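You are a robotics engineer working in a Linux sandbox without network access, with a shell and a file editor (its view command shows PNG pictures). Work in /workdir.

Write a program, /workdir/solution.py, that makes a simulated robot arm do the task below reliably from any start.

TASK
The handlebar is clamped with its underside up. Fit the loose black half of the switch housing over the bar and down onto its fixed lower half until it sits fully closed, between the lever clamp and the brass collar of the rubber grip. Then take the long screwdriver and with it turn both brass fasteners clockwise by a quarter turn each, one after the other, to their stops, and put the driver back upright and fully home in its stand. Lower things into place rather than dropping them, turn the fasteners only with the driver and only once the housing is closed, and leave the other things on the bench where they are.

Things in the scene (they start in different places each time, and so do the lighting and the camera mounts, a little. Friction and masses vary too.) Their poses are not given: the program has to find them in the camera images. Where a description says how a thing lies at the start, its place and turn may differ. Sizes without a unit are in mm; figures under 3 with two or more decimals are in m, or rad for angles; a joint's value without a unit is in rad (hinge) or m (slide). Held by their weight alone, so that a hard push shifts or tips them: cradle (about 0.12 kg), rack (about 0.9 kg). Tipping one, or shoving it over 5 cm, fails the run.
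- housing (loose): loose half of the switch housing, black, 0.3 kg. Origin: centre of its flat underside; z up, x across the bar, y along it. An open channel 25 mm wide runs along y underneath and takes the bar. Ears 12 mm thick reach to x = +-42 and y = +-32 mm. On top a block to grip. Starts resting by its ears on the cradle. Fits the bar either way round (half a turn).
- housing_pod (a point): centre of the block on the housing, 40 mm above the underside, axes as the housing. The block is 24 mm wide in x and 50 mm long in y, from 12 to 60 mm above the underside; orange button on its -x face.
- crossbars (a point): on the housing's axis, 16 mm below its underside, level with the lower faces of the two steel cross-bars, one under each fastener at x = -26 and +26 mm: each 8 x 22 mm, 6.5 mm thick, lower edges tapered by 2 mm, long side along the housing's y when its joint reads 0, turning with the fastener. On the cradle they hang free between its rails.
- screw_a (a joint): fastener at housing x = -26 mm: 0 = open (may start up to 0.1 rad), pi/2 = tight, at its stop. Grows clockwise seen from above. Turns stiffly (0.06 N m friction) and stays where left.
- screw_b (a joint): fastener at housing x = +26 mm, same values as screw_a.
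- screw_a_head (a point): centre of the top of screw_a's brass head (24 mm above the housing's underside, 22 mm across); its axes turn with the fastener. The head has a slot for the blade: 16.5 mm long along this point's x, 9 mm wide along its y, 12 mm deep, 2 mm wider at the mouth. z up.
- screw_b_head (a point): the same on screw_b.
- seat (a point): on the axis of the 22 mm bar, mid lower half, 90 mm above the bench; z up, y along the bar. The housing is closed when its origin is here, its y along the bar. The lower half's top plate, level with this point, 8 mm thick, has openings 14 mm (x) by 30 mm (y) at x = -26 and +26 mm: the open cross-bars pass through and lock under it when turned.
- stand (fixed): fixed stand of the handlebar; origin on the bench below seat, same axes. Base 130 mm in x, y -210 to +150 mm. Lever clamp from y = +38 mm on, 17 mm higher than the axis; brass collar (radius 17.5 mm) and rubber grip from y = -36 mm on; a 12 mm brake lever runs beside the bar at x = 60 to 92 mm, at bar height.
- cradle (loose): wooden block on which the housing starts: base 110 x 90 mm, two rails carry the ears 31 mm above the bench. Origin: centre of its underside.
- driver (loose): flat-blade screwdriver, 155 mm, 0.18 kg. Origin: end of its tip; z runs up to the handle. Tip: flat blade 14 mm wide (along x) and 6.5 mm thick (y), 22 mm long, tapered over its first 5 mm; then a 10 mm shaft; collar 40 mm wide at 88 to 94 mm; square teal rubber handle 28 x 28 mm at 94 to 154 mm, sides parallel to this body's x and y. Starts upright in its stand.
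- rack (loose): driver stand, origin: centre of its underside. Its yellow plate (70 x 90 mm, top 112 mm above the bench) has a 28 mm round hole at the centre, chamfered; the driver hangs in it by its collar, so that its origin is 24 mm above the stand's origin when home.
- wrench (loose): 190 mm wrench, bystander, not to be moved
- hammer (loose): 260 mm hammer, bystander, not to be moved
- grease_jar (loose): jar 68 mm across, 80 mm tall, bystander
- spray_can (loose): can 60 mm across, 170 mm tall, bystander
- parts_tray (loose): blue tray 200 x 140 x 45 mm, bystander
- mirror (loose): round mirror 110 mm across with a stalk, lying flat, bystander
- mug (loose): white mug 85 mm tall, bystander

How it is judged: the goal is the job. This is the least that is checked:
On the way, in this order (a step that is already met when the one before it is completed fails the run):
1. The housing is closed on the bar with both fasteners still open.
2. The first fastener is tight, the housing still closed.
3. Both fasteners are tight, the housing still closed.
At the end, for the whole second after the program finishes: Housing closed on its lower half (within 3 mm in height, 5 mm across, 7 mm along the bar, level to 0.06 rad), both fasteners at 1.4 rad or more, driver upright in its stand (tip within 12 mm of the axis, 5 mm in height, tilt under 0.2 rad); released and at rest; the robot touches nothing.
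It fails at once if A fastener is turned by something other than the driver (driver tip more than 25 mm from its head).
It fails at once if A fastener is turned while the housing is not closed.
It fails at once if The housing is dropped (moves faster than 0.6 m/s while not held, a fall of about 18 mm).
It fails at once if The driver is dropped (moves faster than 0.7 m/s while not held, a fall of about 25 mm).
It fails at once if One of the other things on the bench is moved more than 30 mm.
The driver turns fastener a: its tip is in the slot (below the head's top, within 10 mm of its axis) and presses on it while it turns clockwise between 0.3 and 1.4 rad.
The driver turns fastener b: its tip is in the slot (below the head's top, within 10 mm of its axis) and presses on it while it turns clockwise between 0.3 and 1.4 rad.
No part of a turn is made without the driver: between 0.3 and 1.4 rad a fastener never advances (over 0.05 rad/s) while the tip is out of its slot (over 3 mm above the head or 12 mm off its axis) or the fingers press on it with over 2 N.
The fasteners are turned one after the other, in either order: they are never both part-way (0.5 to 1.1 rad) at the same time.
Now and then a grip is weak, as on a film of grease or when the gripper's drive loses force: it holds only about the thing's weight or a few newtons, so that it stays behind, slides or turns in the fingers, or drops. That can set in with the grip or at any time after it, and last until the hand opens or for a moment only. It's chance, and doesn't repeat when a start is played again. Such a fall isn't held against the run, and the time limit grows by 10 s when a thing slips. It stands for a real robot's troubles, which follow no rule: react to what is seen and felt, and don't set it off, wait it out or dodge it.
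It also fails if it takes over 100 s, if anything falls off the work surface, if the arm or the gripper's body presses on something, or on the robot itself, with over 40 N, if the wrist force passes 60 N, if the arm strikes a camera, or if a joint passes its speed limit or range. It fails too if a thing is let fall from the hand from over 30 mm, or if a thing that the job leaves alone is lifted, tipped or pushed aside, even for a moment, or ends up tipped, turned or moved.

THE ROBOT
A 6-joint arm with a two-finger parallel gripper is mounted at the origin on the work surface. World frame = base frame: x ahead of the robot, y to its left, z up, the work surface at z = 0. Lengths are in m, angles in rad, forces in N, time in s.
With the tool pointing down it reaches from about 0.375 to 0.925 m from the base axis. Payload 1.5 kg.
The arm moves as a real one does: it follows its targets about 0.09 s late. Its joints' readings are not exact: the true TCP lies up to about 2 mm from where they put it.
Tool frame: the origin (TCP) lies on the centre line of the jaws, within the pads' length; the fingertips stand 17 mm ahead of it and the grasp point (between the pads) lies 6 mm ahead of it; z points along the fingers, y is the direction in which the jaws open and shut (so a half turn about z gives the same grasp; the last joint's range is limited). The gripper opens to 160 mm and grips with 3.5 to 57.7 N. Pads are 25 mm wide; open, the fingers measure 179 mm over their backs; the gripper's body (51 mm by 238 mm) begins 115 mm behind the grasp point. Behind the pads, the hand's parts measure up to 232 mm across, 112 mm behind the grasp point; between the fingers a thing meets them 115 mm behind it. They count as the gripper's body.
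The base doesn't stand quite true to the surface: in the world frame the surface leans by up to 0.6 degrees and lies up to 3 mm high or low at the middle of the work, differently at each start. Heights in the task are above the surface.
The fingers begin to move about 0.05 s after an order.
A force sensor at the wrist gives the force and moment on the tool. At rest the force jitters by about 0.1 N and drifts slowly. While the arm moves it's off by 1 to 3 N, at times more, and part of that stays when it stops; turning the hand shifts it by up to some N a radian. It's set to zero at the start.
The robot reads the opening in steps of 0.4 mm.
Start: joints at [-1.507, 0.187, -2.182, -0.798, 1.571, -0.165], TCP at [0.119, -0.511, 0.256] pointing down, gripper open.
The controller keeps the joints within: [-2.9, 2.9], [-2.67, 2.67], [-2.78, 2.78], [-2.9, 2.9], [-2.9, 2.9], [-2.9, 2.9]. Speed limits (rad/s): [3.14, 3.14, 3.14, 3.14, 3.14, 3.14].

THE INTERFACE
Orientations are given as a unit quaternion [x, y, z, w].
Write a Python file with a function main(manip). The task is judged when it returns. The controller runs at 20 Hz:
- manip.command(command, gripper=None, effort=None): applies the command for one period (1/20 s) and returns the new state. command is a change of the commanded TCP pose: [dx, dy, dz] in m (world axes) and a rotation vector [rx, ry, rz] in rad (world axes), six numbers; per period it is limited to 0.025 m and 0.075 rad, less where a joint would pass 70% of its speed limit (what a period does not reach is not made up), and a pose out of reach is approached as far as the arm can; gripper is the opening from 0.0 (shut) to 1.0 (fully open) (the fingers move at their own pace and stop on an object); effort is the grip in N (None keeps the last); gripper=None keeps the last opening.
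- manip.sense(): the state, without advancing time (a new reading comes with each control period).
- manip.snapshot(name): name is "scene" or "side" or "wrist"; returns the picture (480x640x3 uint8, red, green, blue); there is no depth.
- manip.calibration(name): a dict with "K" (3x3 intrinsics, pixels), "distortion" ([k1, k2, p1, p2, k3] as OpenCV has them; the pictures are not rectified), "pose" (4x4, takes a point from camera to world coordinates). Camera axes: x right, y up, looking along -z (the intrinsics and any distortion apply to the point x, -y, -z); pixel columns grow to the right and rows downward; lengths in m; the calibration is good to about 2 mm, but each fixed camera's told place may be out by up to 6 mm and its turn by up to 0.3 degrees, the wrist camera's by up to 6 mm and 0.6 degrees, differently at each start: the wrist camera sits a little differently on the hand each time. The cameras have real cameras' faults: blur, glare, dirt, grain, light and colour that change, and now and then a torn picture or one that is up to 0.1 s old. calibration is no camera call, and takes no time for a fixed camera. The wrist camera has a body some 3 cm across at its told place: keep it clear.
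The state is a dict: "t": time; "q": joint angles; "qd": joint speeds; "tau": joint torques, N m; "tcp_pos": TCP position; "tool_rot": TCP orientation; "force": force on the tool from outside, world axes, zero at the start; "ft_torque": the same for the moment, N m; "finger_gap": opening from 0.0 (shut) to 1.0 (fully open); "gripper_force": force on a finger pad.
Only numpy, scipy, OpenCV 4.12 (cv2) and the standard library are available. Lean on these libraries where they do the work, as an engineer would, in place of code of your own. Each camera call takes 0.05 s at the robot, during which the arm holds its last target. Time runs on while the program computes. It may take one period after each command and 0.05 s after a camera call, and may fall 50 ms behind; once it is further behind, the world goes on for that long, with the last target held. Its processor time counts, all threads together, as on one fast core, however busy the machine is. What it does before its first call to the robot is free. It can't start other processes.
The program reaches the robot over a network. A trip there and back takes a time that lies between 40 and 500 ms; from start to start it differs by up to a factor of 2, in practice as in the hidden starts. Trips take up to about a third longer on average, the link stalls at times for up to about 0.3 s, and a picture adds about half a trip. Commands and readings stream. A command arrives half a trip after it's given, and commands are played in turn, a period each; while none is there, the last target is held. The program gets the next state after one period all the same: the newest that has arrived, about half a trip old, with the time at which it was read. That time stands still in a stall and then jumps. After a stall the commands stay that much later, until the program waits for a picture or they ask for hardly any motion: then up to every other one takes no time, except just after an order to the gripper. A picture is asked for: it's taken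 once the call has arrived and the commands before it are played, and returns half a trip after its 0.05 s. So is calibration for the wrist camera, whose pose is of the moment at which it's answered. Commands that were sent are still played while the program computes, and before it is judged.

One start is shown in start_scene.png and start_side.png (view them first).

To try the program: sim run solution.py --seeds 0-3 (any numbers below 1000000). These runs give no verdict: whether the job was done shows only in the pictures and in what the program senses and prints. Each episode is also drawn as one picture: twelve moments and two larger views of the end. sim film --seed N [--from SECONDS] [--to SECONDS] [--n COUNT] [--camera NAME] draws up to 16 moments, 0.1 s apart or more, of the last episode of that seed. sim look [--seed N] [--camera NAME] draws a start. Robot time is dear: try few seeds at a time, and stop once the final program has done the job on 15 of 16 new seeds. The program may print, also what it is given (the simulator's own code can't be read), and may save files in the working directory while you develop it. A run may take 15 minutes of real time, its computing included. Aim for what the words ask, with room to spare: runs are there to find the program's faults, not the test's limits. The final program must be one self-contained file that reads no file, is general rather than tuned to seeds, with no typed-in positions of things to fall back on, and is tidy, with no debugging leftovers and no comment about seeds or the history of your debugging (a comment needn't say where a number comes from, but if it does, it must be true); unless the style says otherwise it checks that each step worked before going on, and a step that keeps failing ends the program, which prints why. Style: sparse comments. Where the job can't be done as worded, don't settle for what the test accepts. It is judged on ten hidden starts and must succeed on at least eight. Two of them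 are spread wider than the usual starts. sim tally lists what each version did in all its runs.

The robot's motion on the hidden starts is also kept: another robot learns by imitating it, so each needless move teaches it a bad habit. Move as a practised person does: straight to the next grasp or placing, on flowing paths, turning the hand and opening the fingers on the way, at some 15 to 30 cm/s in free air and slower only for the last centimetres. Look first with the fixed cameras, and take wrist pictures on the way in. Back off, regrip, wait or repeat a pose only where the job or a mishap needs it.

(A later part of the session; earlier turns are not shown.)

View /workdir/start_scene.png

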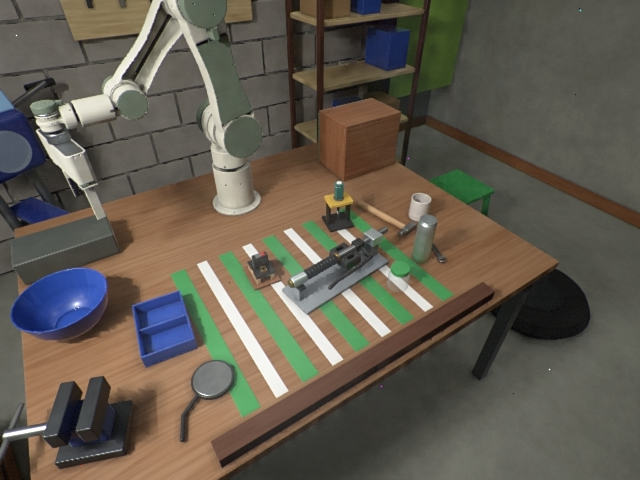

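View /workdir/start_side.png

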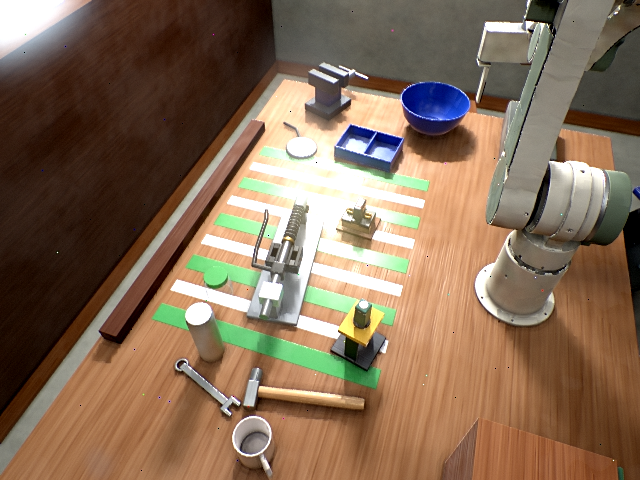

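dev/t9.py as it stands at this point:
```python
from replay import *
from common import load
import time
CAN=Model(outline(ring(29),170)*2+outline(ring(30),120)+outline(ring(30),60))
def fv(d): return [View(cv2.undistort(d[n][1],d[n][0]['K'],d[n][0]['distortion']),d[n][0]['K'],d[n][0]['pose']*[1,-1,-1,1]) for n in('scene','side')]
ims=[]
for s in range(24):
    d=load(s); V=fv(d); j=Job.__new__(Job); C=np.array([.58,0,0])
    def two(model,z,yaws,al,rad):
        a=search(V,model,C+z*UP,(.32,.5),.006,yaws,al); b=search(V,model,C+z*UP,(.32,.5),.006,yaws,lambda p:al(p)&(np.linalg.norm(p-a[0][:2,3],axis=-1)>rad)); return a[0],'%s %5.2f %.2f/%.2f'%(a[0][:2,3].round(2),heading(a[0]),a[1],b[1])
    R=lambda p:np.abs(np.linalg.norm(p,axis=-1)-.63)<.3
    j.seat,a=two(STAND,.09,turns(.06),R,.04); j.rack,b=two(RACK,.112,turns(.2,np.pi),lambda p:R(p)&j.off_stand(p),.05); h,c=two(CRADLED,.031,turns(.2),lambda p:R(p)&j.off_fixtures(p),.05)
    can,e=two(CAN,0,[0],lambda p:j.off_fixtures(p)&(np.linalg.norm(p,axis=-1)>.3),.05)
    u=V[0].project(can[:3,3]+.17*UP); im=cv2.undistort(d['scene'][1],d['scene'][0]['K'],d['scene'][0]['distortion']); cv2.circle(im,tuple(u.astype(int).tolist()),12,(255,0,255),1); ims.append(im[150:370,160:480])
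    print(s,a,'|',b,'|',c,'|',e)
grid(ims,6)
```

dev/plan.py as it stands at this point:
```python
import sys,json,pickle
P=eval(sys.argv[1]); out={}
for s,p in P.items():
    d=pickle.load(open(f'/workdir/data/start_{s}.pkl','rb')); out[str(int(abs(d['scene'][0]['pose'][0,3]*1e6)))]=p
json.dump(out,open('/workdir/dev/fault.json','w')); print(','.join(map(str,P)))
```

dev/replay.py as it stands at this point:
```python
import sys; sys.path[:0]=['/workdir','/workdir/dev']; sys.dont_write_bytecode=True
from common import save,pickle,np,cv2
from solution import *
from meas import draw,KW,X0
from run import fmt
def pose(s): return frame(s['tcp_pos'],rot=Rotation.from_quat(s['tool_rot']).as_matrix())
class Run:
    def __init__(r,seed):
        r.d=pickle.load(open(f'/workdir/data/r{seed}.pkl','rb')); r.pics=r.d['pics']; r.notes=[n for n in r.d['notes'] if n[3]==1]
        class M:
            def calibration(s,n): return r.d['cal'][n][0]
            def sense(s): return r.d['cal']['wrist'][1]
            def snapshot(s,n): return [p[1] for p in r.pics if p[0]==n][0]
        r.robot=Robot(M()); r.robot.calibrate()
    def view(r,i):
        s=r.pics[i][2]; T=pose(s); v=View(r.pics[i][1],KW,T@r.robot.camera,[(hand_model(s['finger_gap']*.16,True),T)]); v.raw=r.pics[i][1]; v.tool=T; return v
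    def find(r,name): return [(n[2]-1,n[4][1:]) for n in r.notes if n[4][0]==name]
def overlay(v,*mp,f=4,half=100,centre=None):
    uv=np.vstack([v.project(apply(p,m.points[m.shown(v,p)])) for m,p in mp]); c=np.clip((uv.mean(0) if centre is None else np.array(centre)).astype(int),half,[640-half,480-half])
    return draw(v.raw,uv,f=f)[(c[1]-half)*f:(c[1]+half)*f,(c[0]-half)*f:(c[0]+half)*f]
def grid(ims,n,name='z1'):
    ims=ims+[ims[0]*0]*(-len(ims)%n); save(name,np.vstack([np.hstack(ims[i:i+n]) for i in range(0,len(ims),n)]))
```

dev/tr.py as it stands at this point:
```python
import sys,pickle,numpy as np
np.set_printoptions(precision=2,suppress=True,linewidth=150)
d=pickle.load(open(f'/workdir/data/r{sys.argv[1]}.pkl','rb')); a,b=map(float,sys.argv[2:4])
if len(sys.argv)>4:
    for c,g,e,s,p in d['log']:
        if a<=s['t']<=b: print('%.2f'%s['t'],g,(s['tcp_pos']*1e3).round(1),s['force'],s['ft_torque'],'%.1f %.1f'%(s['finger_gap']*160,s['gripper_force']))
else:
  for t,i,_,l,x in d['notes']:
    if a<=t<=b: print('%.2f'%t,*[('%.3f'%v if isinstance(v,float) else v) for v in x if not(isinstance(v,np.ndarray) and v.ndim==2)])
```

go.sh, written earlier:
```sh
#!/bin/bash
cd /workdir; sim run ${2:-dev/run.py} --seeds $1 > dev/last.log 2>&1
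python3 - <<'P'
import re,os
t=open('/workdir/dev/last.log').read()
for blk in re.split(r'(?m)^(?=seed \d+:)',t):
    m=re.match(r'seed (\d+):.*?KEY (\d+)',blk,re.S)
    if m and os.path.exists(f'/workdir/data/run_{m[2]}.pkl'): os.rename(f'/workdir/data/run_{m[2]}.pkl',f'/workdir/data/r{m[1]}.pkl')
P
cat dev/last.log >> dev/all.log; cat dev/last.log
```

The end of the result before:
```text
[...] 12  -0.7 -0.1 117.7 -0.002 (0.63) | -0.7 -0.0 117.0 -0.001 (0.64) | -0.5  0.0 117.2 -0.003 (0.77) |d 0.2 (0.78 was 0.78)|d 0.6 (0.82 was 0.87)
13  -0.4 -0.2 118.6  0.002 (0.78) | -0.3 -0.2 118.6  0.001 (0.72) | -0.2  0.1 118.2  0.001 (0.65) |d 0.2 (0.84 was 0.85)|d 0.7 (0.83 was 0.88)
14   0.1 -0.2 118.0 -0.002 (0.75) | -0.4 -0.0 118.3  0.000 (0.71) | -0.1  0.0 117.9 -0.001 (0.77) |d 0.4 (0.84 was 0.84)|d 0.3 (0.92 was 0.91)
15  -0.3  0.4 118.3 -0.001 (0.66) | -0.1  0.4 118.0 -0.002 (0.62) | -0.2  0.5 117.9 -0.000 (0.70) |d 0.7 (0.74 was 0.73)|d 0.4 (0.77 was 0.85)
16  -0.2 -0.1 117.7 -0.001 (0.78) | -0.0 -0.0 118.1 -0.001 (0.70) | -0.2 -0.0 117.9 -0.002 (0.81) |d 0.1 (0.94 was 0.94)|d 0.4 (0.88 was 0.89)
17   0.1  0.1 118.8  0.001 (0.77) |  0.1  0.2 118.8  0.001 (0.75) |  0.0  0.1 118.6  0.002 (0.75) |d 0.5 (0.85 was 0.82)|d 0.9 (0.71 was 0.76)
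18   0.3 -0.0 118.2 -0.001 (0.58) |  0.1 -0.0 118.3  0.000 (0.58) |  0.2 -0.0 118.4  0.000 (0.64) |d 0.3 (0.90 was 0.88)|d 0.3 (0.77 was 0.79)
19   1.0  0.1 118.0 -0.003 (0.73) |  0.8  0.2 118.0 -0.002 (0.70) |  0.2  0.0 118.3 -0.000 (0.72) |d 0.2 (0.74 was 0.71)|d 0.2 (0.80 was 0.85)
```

```bash
cd /workdir/dev && python3 t9.py 2>&1 | tail -30
```

```bash
cd /workdir/dev && cp ../data/r20.pkl ../data/r2000.pkl; ./go.sh $(python3 plan.py "{20:dict(after='turned',kind='open',delay=3,len=12),21:dict(after='turned',kind='open',delay=3,len=24,by=0.004),22:dict(after='the housing',kind='open',delay=34,len=8),23:dict(after='blade',kind='weak',delay=5)}") dev/inj.py
```

```text
0 [ 0.64 -0.06] -0.20 1.21/0.75 | [ 0.45 -0.23]  1.43 1.44/0.85 | [0.51 0.37]  0.06 1.17/0.76 | [0.71 0.34]  0.00 0.35/0.25
1 [0.71 0.06]  0.16 1.06/0.66 | [ 0.5  -0.22]  0.03 1.70/0.80 | [0.52 0.19] -0.34 1.30/0.63 | [ 0.56 -0.31]  0.00 0.27/0.26
2 [0.71 0.01] -0.14 1.19/0.82 | [ 0.53 -0.16] -0.17 1.54/0.84 | [0.44 0.32] -0.14 1.45/0.71 | [0.74 0.35]  0.00 0.30/0.23
3 [ 0.6  -0.12]  0.04 1.18/0.63 | [ 0.41 -0.32]  0.03 1.25/0.85 | [0.5  0.11] -0.14 1.27/0.70 | [0.7  0.38]  0.00 0.29/0.25
4 [0.62 0.1 ]  0.10 1.26/0.60 | [0.41 0.26] -0.17 1.58/0.93 | [ 0.49 -0.21]  0.06 1.40/0.69 | [0.67 0.4 ]  0.00 0.32/0.29
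5 [0.63 0.11] -0.08 1.11/0.62 | [0.39 0.32] -0.17 1.89/0.95 | [ 0.36 -0.31] -0.34 1.47/0.68 | [0.54 0.48]  0.00 0.29/0.27
6 [0.7  0.08] -0.02 0.92/0.65 | [0.51 0.28]  0.23 1.78/0.85 | [ 0.55 -0.23] -0.34 1.27/0.68 | [0.67 0.41]  0.00 0.26/0.23
7 [0.56 0.07] -0.14 1.03/0.61 | [0.35 0.35]  0.03 1.72/0.89 | [ 0.54 -0.23]  0.06 0.86/0.72 | [0.74 0.27]  0.00 0.25/0.24
8 [0.72 0.04]  0.10 1.00/0.73 | [0.57 0.23]  0.03 1.79/0.86 | [ 0.48 -0.22]  0.26 1.09/0.73 | [0.59 0.36]  0.00 0.27/0.26
9 [ 0.66 -0.07]  0.10 1.12/0.59 | [0.42 0.16] -0.17 1.81/0.83 | [ 0.39 -0.24]  0.06 1.21/0.71 | [0.69 0.4 ]  0.00 0.37/0.26
10 [0.65 0.01] -0.08 1.16/0.62 | [0.46 0.23]  0.03 1.80/0.93 | [ 0.38 -0.25]  0.06 1.19/0.66 | [0.54 0.47]  0.00 0.28/0.27
11 [ 0.64 -0.1 ] -0.02 1.14/0.57 | [ 0.47 -0.36]  0.03 1.46/0.91 | [0.43 0.11] -0.74 1.30/0.64 | [0.68 0.47]  0.00 0.31/0.24
12 [ 0.57 -0.03] -0.14 1.17/0.63 | [ 0.38 -0.32]  0.03 1.52/0.90 | [0.36 0.26] -0.34 1.37/0.59 | [0.65 0.33]  0.00 0.28/0.25
13 [0.71 0.02] -0.08 1.11/0.74 | [0.52 0.29]  0.03 1.83/0.92 | [ 0.44 -0.19]  0.06 1.36/0.60 | [0.68 0.41]  0.00 0.44/0.24
14 [ 0.69 -0.06]  0.16 1.14/0.73 | [0.47 0.16] -0.17 1.53/0.94 | [ 0.52 -0.15]  0.06 1.47/0.71 | [0.67 0.34]  0.00 0.36/0.23
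15 [0.6  0.07] -0.20 0.94/0.62 | [0.39 0.28]  0.23 1.70/0.88 | [ 0.43 -0.23] -0.54 1.28/0.66 | [0.69 0.38]  0.00 0.34/0.34
16 [ 0.6  -0.03]  0.16 1.04/0.71 | [0.42 0.14] -0.37 1.51/0.83 | [ 0.36 -0.29] -0.14 1.29/0.62 | [0.74 0.35]  0.00 0.41/0.34
17 [ 0.65 -0.13] -0.02 1.11/0.72 | [0.45 0.08]  0.03 1.59/0.82 | [ 0.45 -0.23]  0.26 1.22/0.70 | [0.68 0.34]  0.00 0.30/0.27
18 [0.68 0.07] -0.20 1.12/0.58 | [0.48 0.22]  0.23 1.73/1.08 | [ 0.51 -0.15]  0.06 1.32/0.72 | [0.68 0.4 ]  0.00 0.35/0.24
19 [ 0.7  -0.03] -0.14 1.19/0.69 | [0.5  0.16]  0.03 1.66/0.97 | [ 0.5  -0.11]  0.06 1.38/0.62 | [0.54 0.49]  0.00 0.33/0.28
20 [ 0.67 -0.08] -0.14 1.17/0.67 | [0.47 0.17]  0.23 1.67/0.82 | [ 0.38 -0.26]  0.46 1.13/0.78 | [ 0.54 -0.27]  0.00 0.27/0.27
21 [ 0.59 -0.11] -0.02 1.05/0.64 | [ 0.45 -0.27]  0.03 1.78/0.85 | [0.47 0.15] -0.34 1.30/0.85 | [0.64 0.4 ]  0.00 0.29/0.23
22 [0.71 0.09] -0.14 1.09/0.76 | [ 0.48 -0.16]  0.23 1.91/1.01 | [0.56 0.2 ] -0.34 1.43/0.72 | [0.78 0.42]  0.00 0.37/0.24
23 [0.69 0.09] -0.14 1.18/0.73 | [ 0.49 -0.13]  0.03 1.13/0.85 | [0.42 0.26] -0.34 1.28/0.63 | [0.7 0.4]  0.00 0.38/0.26
```

```text
seed 20: ran (36.18 s, 0.5 s of it while the program computed)
  peaks (forces smoothed over 0.04 s; joint_speed as a share of its limit): {'wrist_N': 17.4, 'joint_speed': 0.43}
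  printed:
    {'after': 'turned', 'kind': 'open', 'delay': 3, 'len': 12}
      0.4 cal 1.000 [ 0. -0.  0.]
      3.8 the housing [ 369.4 -261.9   31.8] [ 0.539 -0.001 -0.002] 0.820
      8.6 in hand [ 0.1  0.  44.1] [-0.001 -0.006  3.141] 0.788
      8.6 the lower half [668.9 -80.4  91.9] [-0.167 -0.     0.   ] 0.972
     11.4 lowered 1.910
     11.9 closed [ 0.3  0.1 -2.8] [ 0.003 -0.004 -0.   ] 0.826
     14.5 rack [465.2 176.6 110.5] [ 0.165  0.    -0.   ] 0.975
     14.5 the driver [465.1 176.8  22.7] [ 0.142 -0.002  0.001] 0.847
     19.2 in hand [  1.6  -0.2 116. ] [-0.    -0.004  3.142] 0.798
     19.2 closed [ 1.3  0.7 -0.1] [-0. -0. -0.] 0.917
     19.2 blade 0.608 -0.221
     19.2 slot 1 0.080 0.850 0.850 0.171
     19.2 slot -1 0.020 0.802 0.802 0.170
     21.7 lowered 0.340
     24.0 turned 1.924 1.871
     24.1 INJECT open
     25.1 !! trouble while trying to turn the fasteners: it slipped out of the fingers
     26.2 spot [ 0.85 -0.02  0.06] 0.929
     27.9 the driver [696.1 -84.4 103.8] [-0.191  0.005  0.012] 0.346
     28.1 the driver [695.8 -84.4 103.9] [-0.292  0.046 -0.129] 0.394
     28.3 the driver [644.5 -75.7 103.9] [-0.176  0.145  0.035] 0.382
     28.3 !! trouble while trying to turn the fasteners: the driver is not to be seen where it should be
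     29.1 spot [0.69 0.06 0.06] 0.375
     30.0 the driver [644.5 -75.7 103.9] [-0.123  0.142  0.032] 0.348
     30.4 the driver [644.6 -75.7 103.9] [-0.158  0.16   0.031] 0.339
     30.6 the driver [644.6 -75.7 103.9] [-0.116  0.143  0.032] 0.333
     30.6 !! trouble while trying to turn the fasteners: the driver is not to be seen where it should be
     31.4 spot [0.69 0.05 0.06] 0.375
     32.2 the driver [696.1 -84.3 103.9] [-0.181  0.008  0.015] 0.354
     32.4 the driver [644.5 -75.6 103.9] [-0.172  0.145  0.036] 0.366
     32.6 the driver [644.6 -75.6 103.9] [-0.175  0.144  0.036] 0.366
     32.6 !! trouble while trying to turn the fasteners: the driver is not to be seen where it should be
     33.4 spot [0.69 0.05 0.06] 0.374
     34.4 the driver [644.8 -76.  103.8] [-0.259  0.303  0.074] 0.367
     34.6 the driver [695.8 -84.4 103.9] [-0.285  0.047 -0.129] 0.375
     34.8 the driver [695.9 -84.4 103.9] [-0.286  0.047 -0.129] 0.375
     34.8 !! trouble while trying to turn the fasteners: the driver is not to be seen where it should be
     34.8 !! giving up: could not turn the fasteners in 5 tries
    KEY 1305746
seed 21: ran (51.54 s, 0.42 s of it while the program computed)
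  peaks (forces smoothed over 0.04 s; joint_speed as a share of its limit): {'wrist_N': 7.93, 'joint_speed': 0.49}
  printed:
    {'after': 'turned', 'kind': 'open', 'delay': 3, 'len': 24, 'by': 0.004}
      0.4 cal 0.894 [ 0. -0.  0.]
      4.8 the housing [479.9 150.1  31.4] [-0.419  0.007 -0.003] 0.908
      9.4 in hand [-0.4  0.1 43. ] [-0.001 -0.006  3.141] 0.707
      9.4 the lower half [ 602.  -112.    90.1] [-0.031 -0.     0.   ] 0.902
     12.2 lowered 0.229
     12.8 closed [ 1.2 -0.1 -0.7] [ 0.003  0.006 -0.011] 0.702
     15.0 rack [ 452.9 -270.7  115.5] [-0.061  0.    -0.   ] 1.000
     15.0 the driver [ 452.9 -270.5   27.4] [-0.487  0.002 -0.001] 0.840
     19.2 in hand [ -0.5  -0.3 117.4] [0.    0.001 3.141] 0.881
     19.2 closed [ 1.6  0.6 -0. ] [ 0.     0.002 -0.   ] 0.932
     19.2 blade 0.582 -0.265
     19.2 slot 1 0.080 0.840 0.840 0.150
     19.2 slot -1 0.020 0.778 0.778 0.165
     21.7 lowered 0.491
     24.1 turned 1.965 1.871
     24.2 INJECT open
     28.2 !! trouble while trying to turn the fasteners: the fingers closed to 0 mm instead of 28 mm
     31.9 spot [ 0.83 -0.02  0.06] 0.285
     33.8 the driver [ 577.9 -110.6  102.1] [-0.076  0.306  0.014] 0.371
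     34.0 the driver [ 577.9 -110.5  102.1] [-0.079  0.306  0.016] 0.343
     34.1 the driver [ 577.8 -111.1  102. ] [-0.098  0.303  0.053] 0.404
     34.1 !! trouble while trying to turn the fasteners: the driver is not to be seen where it should be
     34.9 spot [ 0.64 -0.02  0.06] 0.224
     35.7 the driver [ 577.9 -110.6  102.1] [-0.076  0.305  0.015] 0.378
     35.8 the driver [ 577.9 -110.6  102.1] [-0.077  0.305  0.015] 0.345
     36.0 the driver [ 577.9 -110.5  102.1] [-0.074  0.306  0.016] 0.371
     36.0 !! trouble while trying to turn the fasteners: the driver is not to be seen where it should be
     36.8 spot [ 0.64 -0.03  0.06] 0.223
     37.6 the driver [ 577.9 -111.2  101.9] [-0.104  0.305  0.049] 0.478
     42.5 !! trouble while trying to turn the fasteners: the fingers closed to 0 mm instead of 28 mm
     44.2 spot [ 0.63 -0.02  0.06] 0.238
     45.2 the driver [ 577.8 -111.2  101.9] [-0.103  0.305  0.049] 0.468
     50.1 !! trouble while trying to turn the fasteners: the fingers closed to 0 mm instead of 28 mm
     50.1 !! giving up: could not turn the fasteners in 5 tries
    KEY 1349390
seed 22: ran (36.39 s, 13.46 s of it while the program computed)
  peaks (forces smoothed over 0.04 s; joint_speed as a share of its limit): {'wrist_N': 5.74, 'joint_speed': 0.38}
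  printed:
    {'after': 'the housing', 'kind': 'open', 'delay': 34, 'len': 8}
      0.3 cal 0.887 [ 0. -0.  0.]
      5.3 the housing [568.  196.7  28.2] [-0.301  0.005 -0.003] 0.971
      9.1 INJECT open
      9.9 in hand [-1.3  0.  42.3] [ 0.     0.001 -3.142] 0.062
     10.2 slid? [ 1.7  0.6 26.1] [-0.009 -0.229  3.117] 0.416
     10.2 the lower half [712.  90.  90.] [-0.142  0.    -0.   ] 0.000
     10.4 in hand [-1.3 -0.  42.5] [ 0.     0.002 -3.142] 0.077
     10.7 slid? [ 6.2  0.6 29. ] [-0.014 -0.48   3.115] 0.454
     10.7 the lower half [714.4  85.5  86.7] [-0.161  0.001  0.   ] 0.920
     10.7 !! trouble while trying to close the housing: it slipped out of the fingers
     11.5 spot [0.77 0.22 0.06] 0.320
     14.1 the housing [778.6 187.   19.4] [ 1.557  0.021 -0.818] 0.461
     15.3 the housing [778.8 186.1  20.3] [ 1.559  0.02  -0.844] 0.485
     16.5 the housing [778.9 186.1  20.3] [ 1.559  0.019 -0.846] 0.473
     16.5 !! trouble while trying to close the housing: the housing is not to be seen where it should be
     17.7 spot [0.88 0.38 0.06] 0.415
     20.6 the housing [922.8 339.9  12.3] [-1.56  -0.589  0.051] 0.449
     22.0 the housing [922.5 340.3  12.2] [-1.56  -0.589  0.054] 0.465
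     23.2 the housing [922.6 340.   12.4] [-1.564 -0.589  0.005] 0.457
     23.2 !! trouble while trying to close the housing: the housing is not to be seen where it should be
     24.3 spot [0.92 0.33 0.06] 0.538
     26.6 the housing [909.4 392.9  64.1] [1.488 0.632 0.112] 0.319
     27.9 the housing [925.3 288.8 104.3] [-1.564 -0.552  0.01 ] 0.398
     29.1 the housing [925.2 288.6 104.3] [-1.564 -0.55   0.013] 0.389
     29.1 !! trouble while trying to close the housing: the housing is not to be seen where it should be
     30.4 spot [0.91 0.29 0.06] 0.537
     32.7 the housing [924.7 271.   42.7] [ 1.573 -0.599  0.011] 0.439
     33.9 the housing [924.8 270.6  42.9] [ 1.574 -0.598  0.002] 0.439
     35.0 the housing [924.6 270.3  42.5] [ 1.573 -0.598  0.004] 0.439
     35.0 !! trouble while trying to close the housing: the housing is not to be seen where it should be
     35.0 !! giving up: could not close the housing in 5 tries
    KEY 1346968
seed 23: ran (41.13 s, 0.58 s of it while the program computed)
  peaks (forces smoothed over 0.04 s; joint_speed as a share of its limit): {'wrist_N': 10.02, 'joint_speed': 0.44}
  printed:
    {'after': 'blade', 'kind': 'weak', 'delay': 5}
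      0.3 cal 0.929 [ 0.   -0.    0.01]
      5.2 the housing [425.7 257.   32. ] [-0.399  0.001 -0.003] 0.951
     10.0 in hand [-0.5 -0.2 43.7] [-0.001 -0.002  3.141] 0.897
     10.0 the lower half [689.2  87.1  91.6] [-0.152 -0.     0.   ] 0.840
     13.1 lowered 0.005
     13.7 closed [ 0.6  0.6 -2. ] [ 0.006 -0.    -0.   ] 0.876
     16.4 rack [ 491.4 -113.8  115.7] [-0.086 -0.    -0.   ] 1.000
     16.4 the driver [ 491.  -113.6   27.7] [-0.664 -0.001 -0.   ] 0.880
     21.1 in hand [  0.2  -0.2 118.6] [-0.    -0.001 -3.142] 0.871
     21.1 closed [1.6 1.6 0. ] [ 0.003 -0.    -0.001] 0.893
     21.1 blade 0.577 -0.127
     21.1 slot 1 0.060 0.878 0.878 0.198
     21.1 slot -1 0.060 0.812 0.812 0.188
     21.4 INJECT weak
     23.8 lowered 1.375
     26.8 turned 1.982 1.891
     29.1 in hand [  0.2  -0.1 117.6] [ 0.    -0.006 -3.141] 0.727
     29.1 closed [-0.3  0.9 -0. ] [-0.036 -0.001 -0.002] 0.751
     29.1 slot 1 1.580 0.851 0.200 0.851
     31.0 lowered 0.429
     33.3 turned 1.955 1.891
     35.6 in hand [  0.5  -0.3 117.5] [ 0.    -0.008 -3.141] 0.812
     35.6 the driver's stand [ 491.3 -113.8  115.8] [-0.087 -0.    -0.001] 1.000
     38.0 lowered -1.223
     39.7 rack [ 491.1 -114.1  116.2] [-0.085  0.     0.001] 0.947
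     39.7 the stowed driver [ 492.4 -113.9   28.2] [-0.374 -0.     0.   ] 0.884
     39.7 !! done: housing closed, both fasteners tight, driver home
    KEY 1333258
seed 20 drawn, picture: /workdir/pics/film_52_20.png
seed 21 drawn, picture: /workdir/pics/film_52_21.png
seed 22 drawn, picture: /workdir/pics/film_52_22.png
seed 23 drawn, picture: /workdir/pics/film_52_23.png
4 run
```

```bash
cd /workdir/dev && cat > t15.py <<'E'
from replay import *
ims=[]
for seed,names in ((20,('spot','the driver')),(21,('spot','the driver')),(22,('spot','the housing'))):
    r=Run(seed)
    i=r.find(names[0])[0][0]; ims.append(r.pics[i][1])
    i=r.find(names[1])[1][0]; ims.append(r.pics[i][1])
grid(ims,2)
E
python3 t15.py; python3 tr.py 22 8.8 11 raw
```

View /workdir/pics/z1.png

```text
8.83 None [579.1 180.4 235.5] [-0.31  1.24 -1.81] [0.18 0.12 0.  ] 49.9 35.0
8.88 None [585.2 171.6 238. ] [-0.19  0.2  -2.21] [0.15 0.07 0.  ] 49.9 35.0
8.93 None [592.  161.5 239.5] [ 0.39  0.1  -3.59] [0.05 0.08 0.  ] 49.9 35.0
8.99 None [600.7 149.2 240.5] [ 1.19 -0.19 -4.12] [ 0.03 -0.01 -0.  ] 49.9 35.0
9.03 None [606.8 140.2 240.9] [ 0.05  0.14 -4.38] [-0.02 -0.   -0.01] 49.9 35.0
9.07 None [612.9 131.5 241.3] [ 0.38 -0.86 -4.19] [-0.04 -0.03  0.01] 49.9 35.0
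9.13 0.33702175543885976 [620.9 120.3 242.2] [ 0.8  -1.11 -3.48] [-0.11 -0.08  0.01] 49.9 35.0
9.18 None [626.7 112.1 242.9] [ 1.11 -0.52 -3.27] [-0.16 -0.13  0.01] 49.9 35.0
9.23 None [631.2 105.9 243.6] [ 1.61 -1.36 -2.97] [-0.19 -0.15 -0.  ] 49.9 35.0
9.29 None [634.4 101.5 243.9] [ 1.06 -1.44 -3.64] [-0.18 -0.11 -0.01] 49.9 35.0
9.34 None [636.1 100.1 244.3] [ 0.4  -0.83 -0.6 ] [-0.03 -0.01 -0.01] 51.4 0.0
9.38 None [637.4 100.  245.4] [ 0.68 -0.15  0.51] [-0.04 -0.04 -0.  ] 53.0 0.3
9.43 None [638.  100.4 245.9] [0.47 0.2  0.61] [ 0.04 -0.01 -0.  ] 53.7 0.0
9.48 None [638.  100.4 245.7] [0.3  0.17 0.25] [ 0.03  0.01 -0.01] 53.7 0.0
9.53 0.0 [637.8 100.1 245.2] [ 0.19 -0.36 -0.17] [-0.01  0.01 -0.  ] 53.7 0.0
9.59 None [637.7 100.3 244.8] [-0.01 -0.03 -0.06] [ 0.03  0.01 -0.01] 53.7 0.0
9.63 None [637.8 100.4 244.7] [ 0.07 -0.03  0.08] [0.03 0.01 0.  ] 53.7 0.0
10.69 None [638.3 100.4 244.4] [ 0.12 -0.04  0.01] [ 0.01  0.01 -0.  ] 0.4 0.0
10.75 0.75 [638.3 100.4 244.4] [ 0.04 -0.05  0.05] [ 0.02  0.01 -0.  ] 0.4 0.0
10.79 None [638.3 100.4 244.4] [ 0.11 -0.    0.16] [ 0.02  0.01 -0.01] 0.4 0.0
10.85 None [638.3 100.4 244.3] [ 0.   -0.1   0.07] [0.01 0.01 0.01] 0.4 0.0
10.91 None [638.4 100.4 244.2] [ 0.12 -0.1  -0.07] [ 0.02 -0.   -0.01] 6.1 0.0
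10.95 None [638.4 100.4 244.2] [ 0.22 -0.07  0.01] [ 0.01 -0.01  0.  ] 13.0 0.0
11.00 None [638.4 100.4 244.3] [-0.01 -0.06  0.17] [0.01 0.   0.  ] 22.5 0.0
```

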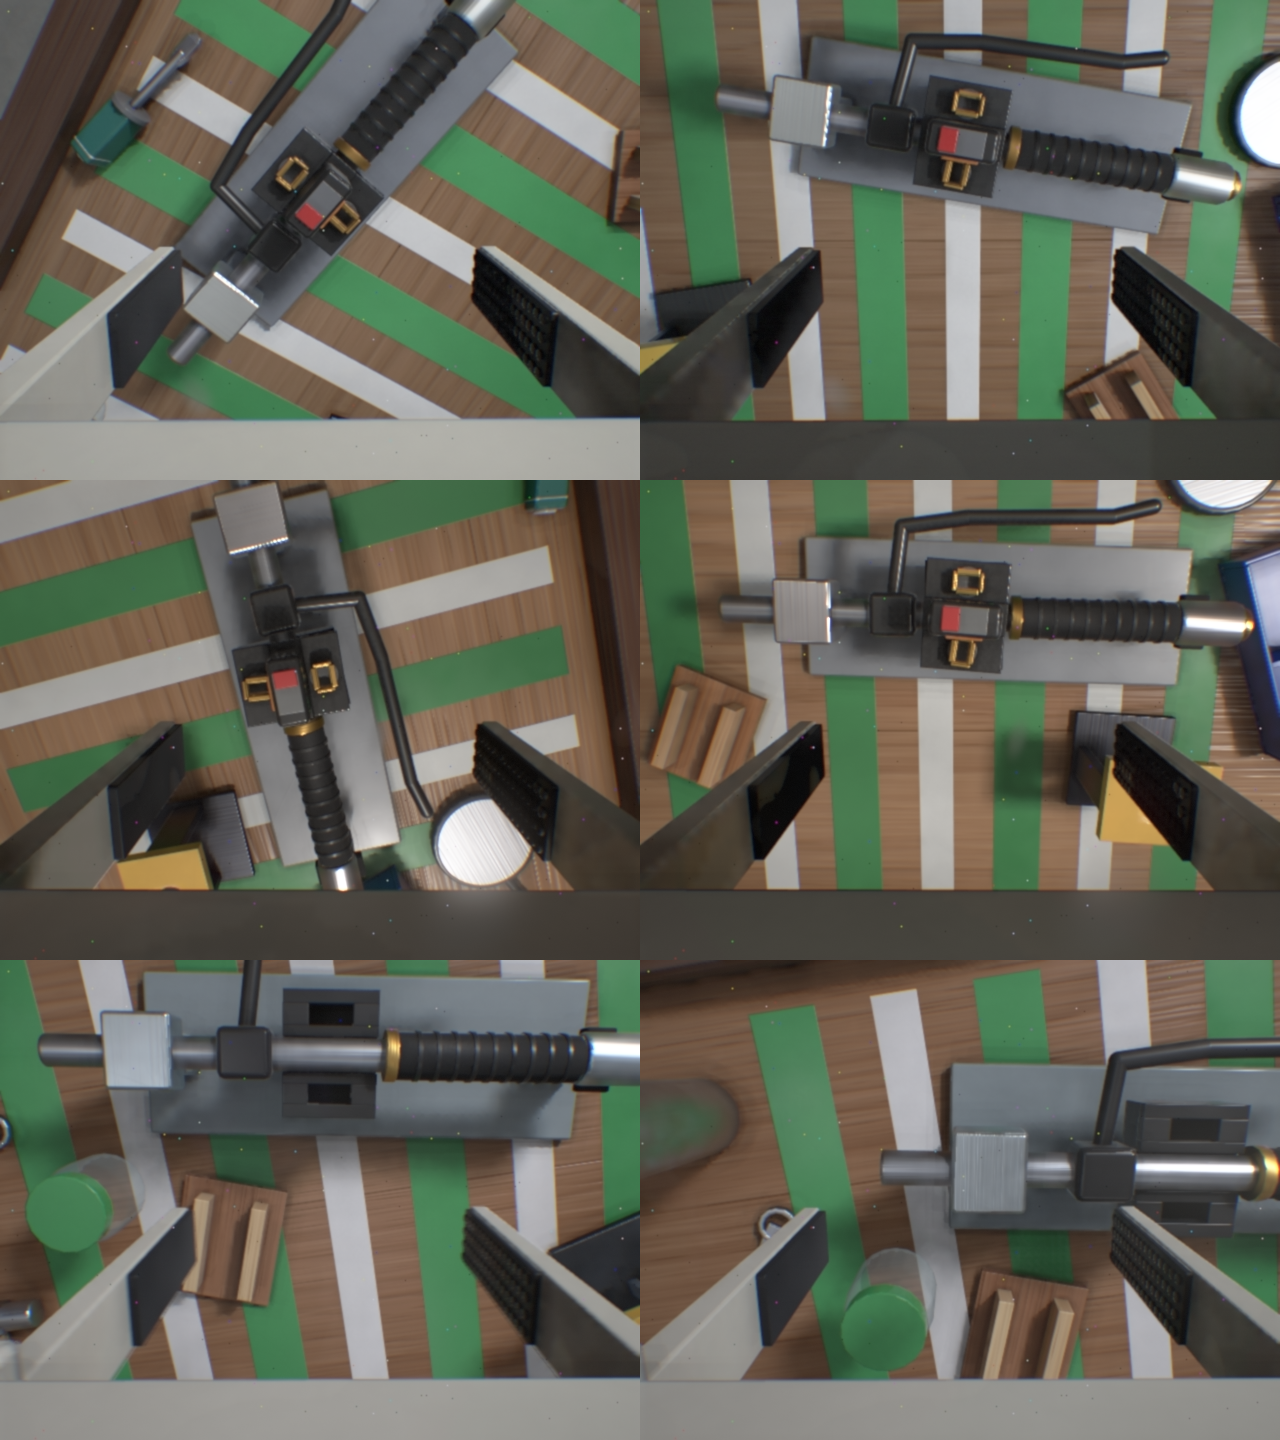

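View /workdir/pics/film_52_22.png

```bash
cd /workdir; sim film --seed 21 --from 24 --to 27 --n 16 --camera side; python3 dev/tr.py 21 24 28.3 raw | awk 'NR%2'
```

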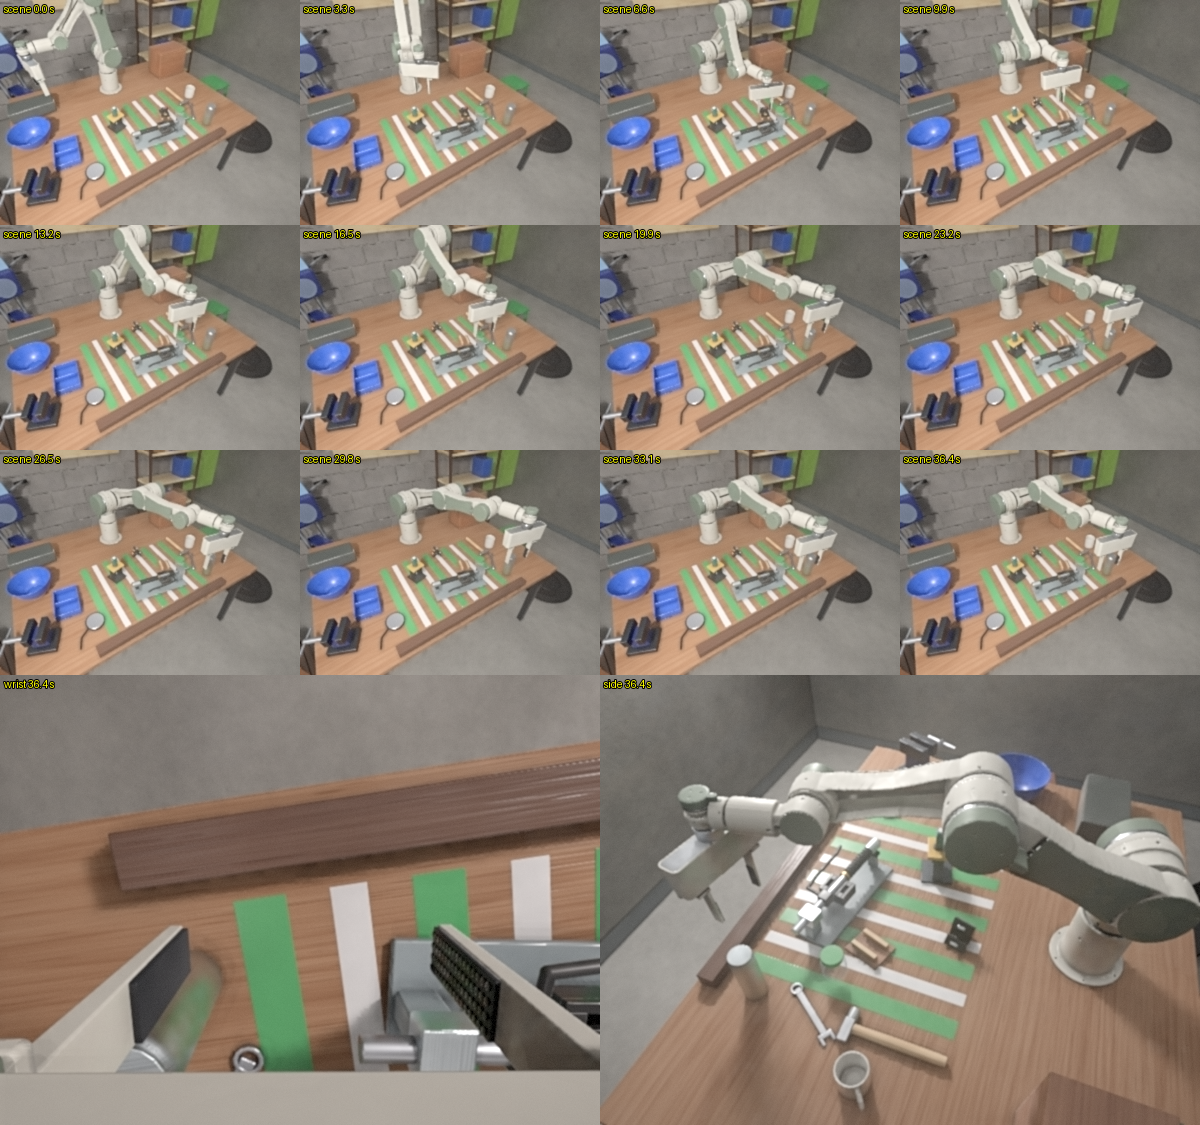

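```text
picture: /workdir/pics/part_1_21.png
24.01 None [ 629.5 -112.5  218.9] [ 0.38 -0.2   0.61] [-0.02 -0.08  0.19] 28.2 12.8
24.09 None [ 629.5 -112.5  218.9] [ 0.07 -0.41  0.35] [-0.02 -0.05  0.08] 27.8 12.8
24.21 None [ 629.4 -112.5  218.9] [-0.3  -0.1   1.28] [0.05 0.12 0.03] 27.8 12.8
24.31 None [ 629.4 -112.4  218.8] [0.06 0.45 0.66] [0.04 0.   0.01] 30.1 0.0
24.41 None [ 629.3 -112.4  218.7] [ 0.12 -0.13 -0.15] [ 0.02 -0.    0.01] 34.7 0.0
24.51 None [ 629.2 -112.3  218.7] [-0.08  0.18  0.01] [0.02 0.   0.  ] 32.0 0.0
24.60 None [ 629.1 -112.2  218.5] [-0.11 -0.02  0.04] [ 0.03  0.02 -0.01] 32.0 0.1
24.70 None [ 629.1 -112.2  218.7] [0.01 0.02 0.13] [ 0.02  0.02 -0.  ] 32.0 0.0
24.80 None [ 629.1 -112.2  218.8] [-0.02 -0.05 -0.06] [0.03 0.01 0.  ] 31.6 0.0
24.91 None [ 629.2 -112.5  219. ] [0.   0.09 0.16] [ 0.02  0.   -0.  ] 31.6 0.0
24.99 None [ 629.3 -112.6  219.2] [ 0.12 -0.15  0.03] [0.02 0.01 0.  ] 31.6 0.0
25.10 None [ 629.3 -112.7  219.2] [ 0.1  -0.12  0.05] [ 0.02  0.   -0.01] 31.6 0.0
25.20 None [ 629.3 -112.8  219.2] [ 0.14 -0.03 -0.02] [ 0.02  0.01 -0.  ] 31.6 0.0
25.30 None [ 629.3 -112.8  219.2] [-0.06 -0.12  0.1 ] [ 0.02  0.01 -0.  ] 31.6 0.0
25.41 None [ 629.3 -112.8  219.2] [ 0.05 -0.   -0.02] [ 0.02  0.   -0.  ] 31.6 0.0
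25.50 None [ 629.3 -112.8  219.2] [ 0.14 -0.05  0.03] [ 0.02  0.   -0.  ] 31.6 0.0
25.60 None [ 629.3 -112.8  219.2] [ 0.07 -0.08 -0.11] [ 0.02 -0.01 -0.  ] 30.5 0.0
25.71 None [ 629.3 -112.8  219.3] [ 0.13 -0.02 -0.05] [ 0.02 -0.   -0.  ] 13.0 0.0
25.81 None [ 629.3 -112.8  219.2] [-0.05  0.01  0.06] [ 0.02 -0.   -0.  ] 1.5 0.0
25.91 None [ 629.3 -112.8  219.2] [-0.01 -0.07 -0.08] [ 0.03  0.   -0.  ] 0.4 0.0
26.00 None [ 629.3 -112.8  219.2] [-0.11 -0.   -0.04] [ 0.02  0.   -0.  ] 0.4 0.0
26.10 None [ 629.3 -112.8  219.2] [0.03 0.   0.02] [ 0.02  0.01 -0.  ] 0.4 0.0
26.20 0.0 [ 629.3 -112.8  219.2] [-0.03 -0.09 -0.01] [ 0.02 -0.   -0.  ] 0.4 0.0
26.31 None [ 629.3 -112.8  219.2] [-0.04 -0.08  0.08] [ 0.02  0.   -0.  ] 0.4 0.0
26.40 None [ 629.3 -112.8  219.2] [ 0.04 -0.12  0.  ] [ 0.02  0.01 -0.  ] 0.4 0.0
26.51 None [ 629.3 -112.8  219.2] [ 0.06 -0.04 -0.03] [ 0.02  0.   -0.01] 0.4 0.0
26.60 None [ 629.3 -112.8  219.2] [ 0.06 -0.12  0.09] [0.01 0.   0.  ] 0.4 0.0
26.71 None [ 629.3 -112.8  219.2] [-0.08  0.03 -0.03] [ 0.02  0.   -0.01] 0.4 0.0
26.81 None [ 629.3 -112.8  219.2] [ 0.02 -0.12  0.02] [ 0.02  0.   -0.  ] 0.4 0.0
26.91 None [ 629.3 -112.8  219.2] [-0.02 -0.06 -0.02] [ 0.02  0.   -0.  ] 0.4 0.0
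27.01 None [ 629.3 -112.8  219.2] [-0.02  0.   -0.1 ] [ 0.03  0.01 -0.  ] 0.4 0.0
27.10 None [ 629.3 -112.8  219.2] [ 0.08 -0.03  0.01] [ 0.03 -0.   -0.  ] 0.4 0.0
27.20 None [ 629.3 -112.8  219.2] [-0.07 -0.09  0.02] [ 0.03  0.   -0.  ] 0.4 0.0
27.31 None [ 629.3 -112.8  219.2] [-0.03 -0.09 -0.02] [ 0.02 -0.   -0.  ] 0.4 0.0
27.41 None [ 629.3 -112.8  219.2] [ 0.05 -0.1  -0.08] [0.02 0.   0.  ] 0.4 0.0
27.50 None [ 629.3 -112.8  219.2] [ 0.08 -0.04  0.11] [0.03 0.01 0.  ] 0.4 0.0
27.61 None [ 629.3 -112.8  219.2] [ 0.01 -0.11 -0.02] [ 0.02  0.   -0.  ] 0.4 0.0
27.70 None [ 629.3 -112.8  219.2] [ 0.04 -0.    0.01] [ 0.02  0.   -0.  ] 0.4 0.0
27.80 None [ 629.3 -112.8  219.2] [-0.04 -0.    0.05] [ 0.02  0.   -0.  ] 0.4 0.0
27.91 None [ 629.3 -112.8  219.2] [ 0.11  0.02 -0.1 ] [ 0.02  0.   -0.01] 0.4 0.0
28.01 None [ 629.3 -112.8  219.2] [-0.02 -0.19 -0.08] [ 0.02  0.01 -0.  ] 0.4 0.0
28.11 None [ 629.3 -112.8  219.2] [ 0.   -0.04  0.  ] [ 0.03 -0.01  0.  ] 0.4 0.0
28.21 None [ 629.3 -112.8  219.3] [ 0.02 -0.04 -0.12] [ 0.02  0.   -0.  ] 0.4 0.0
28.30 None [ 629.3 -112.8  219.2] [-0.04 -0.01 -0.03] [0.02 0.   0.  ] 0.4 0.0
```

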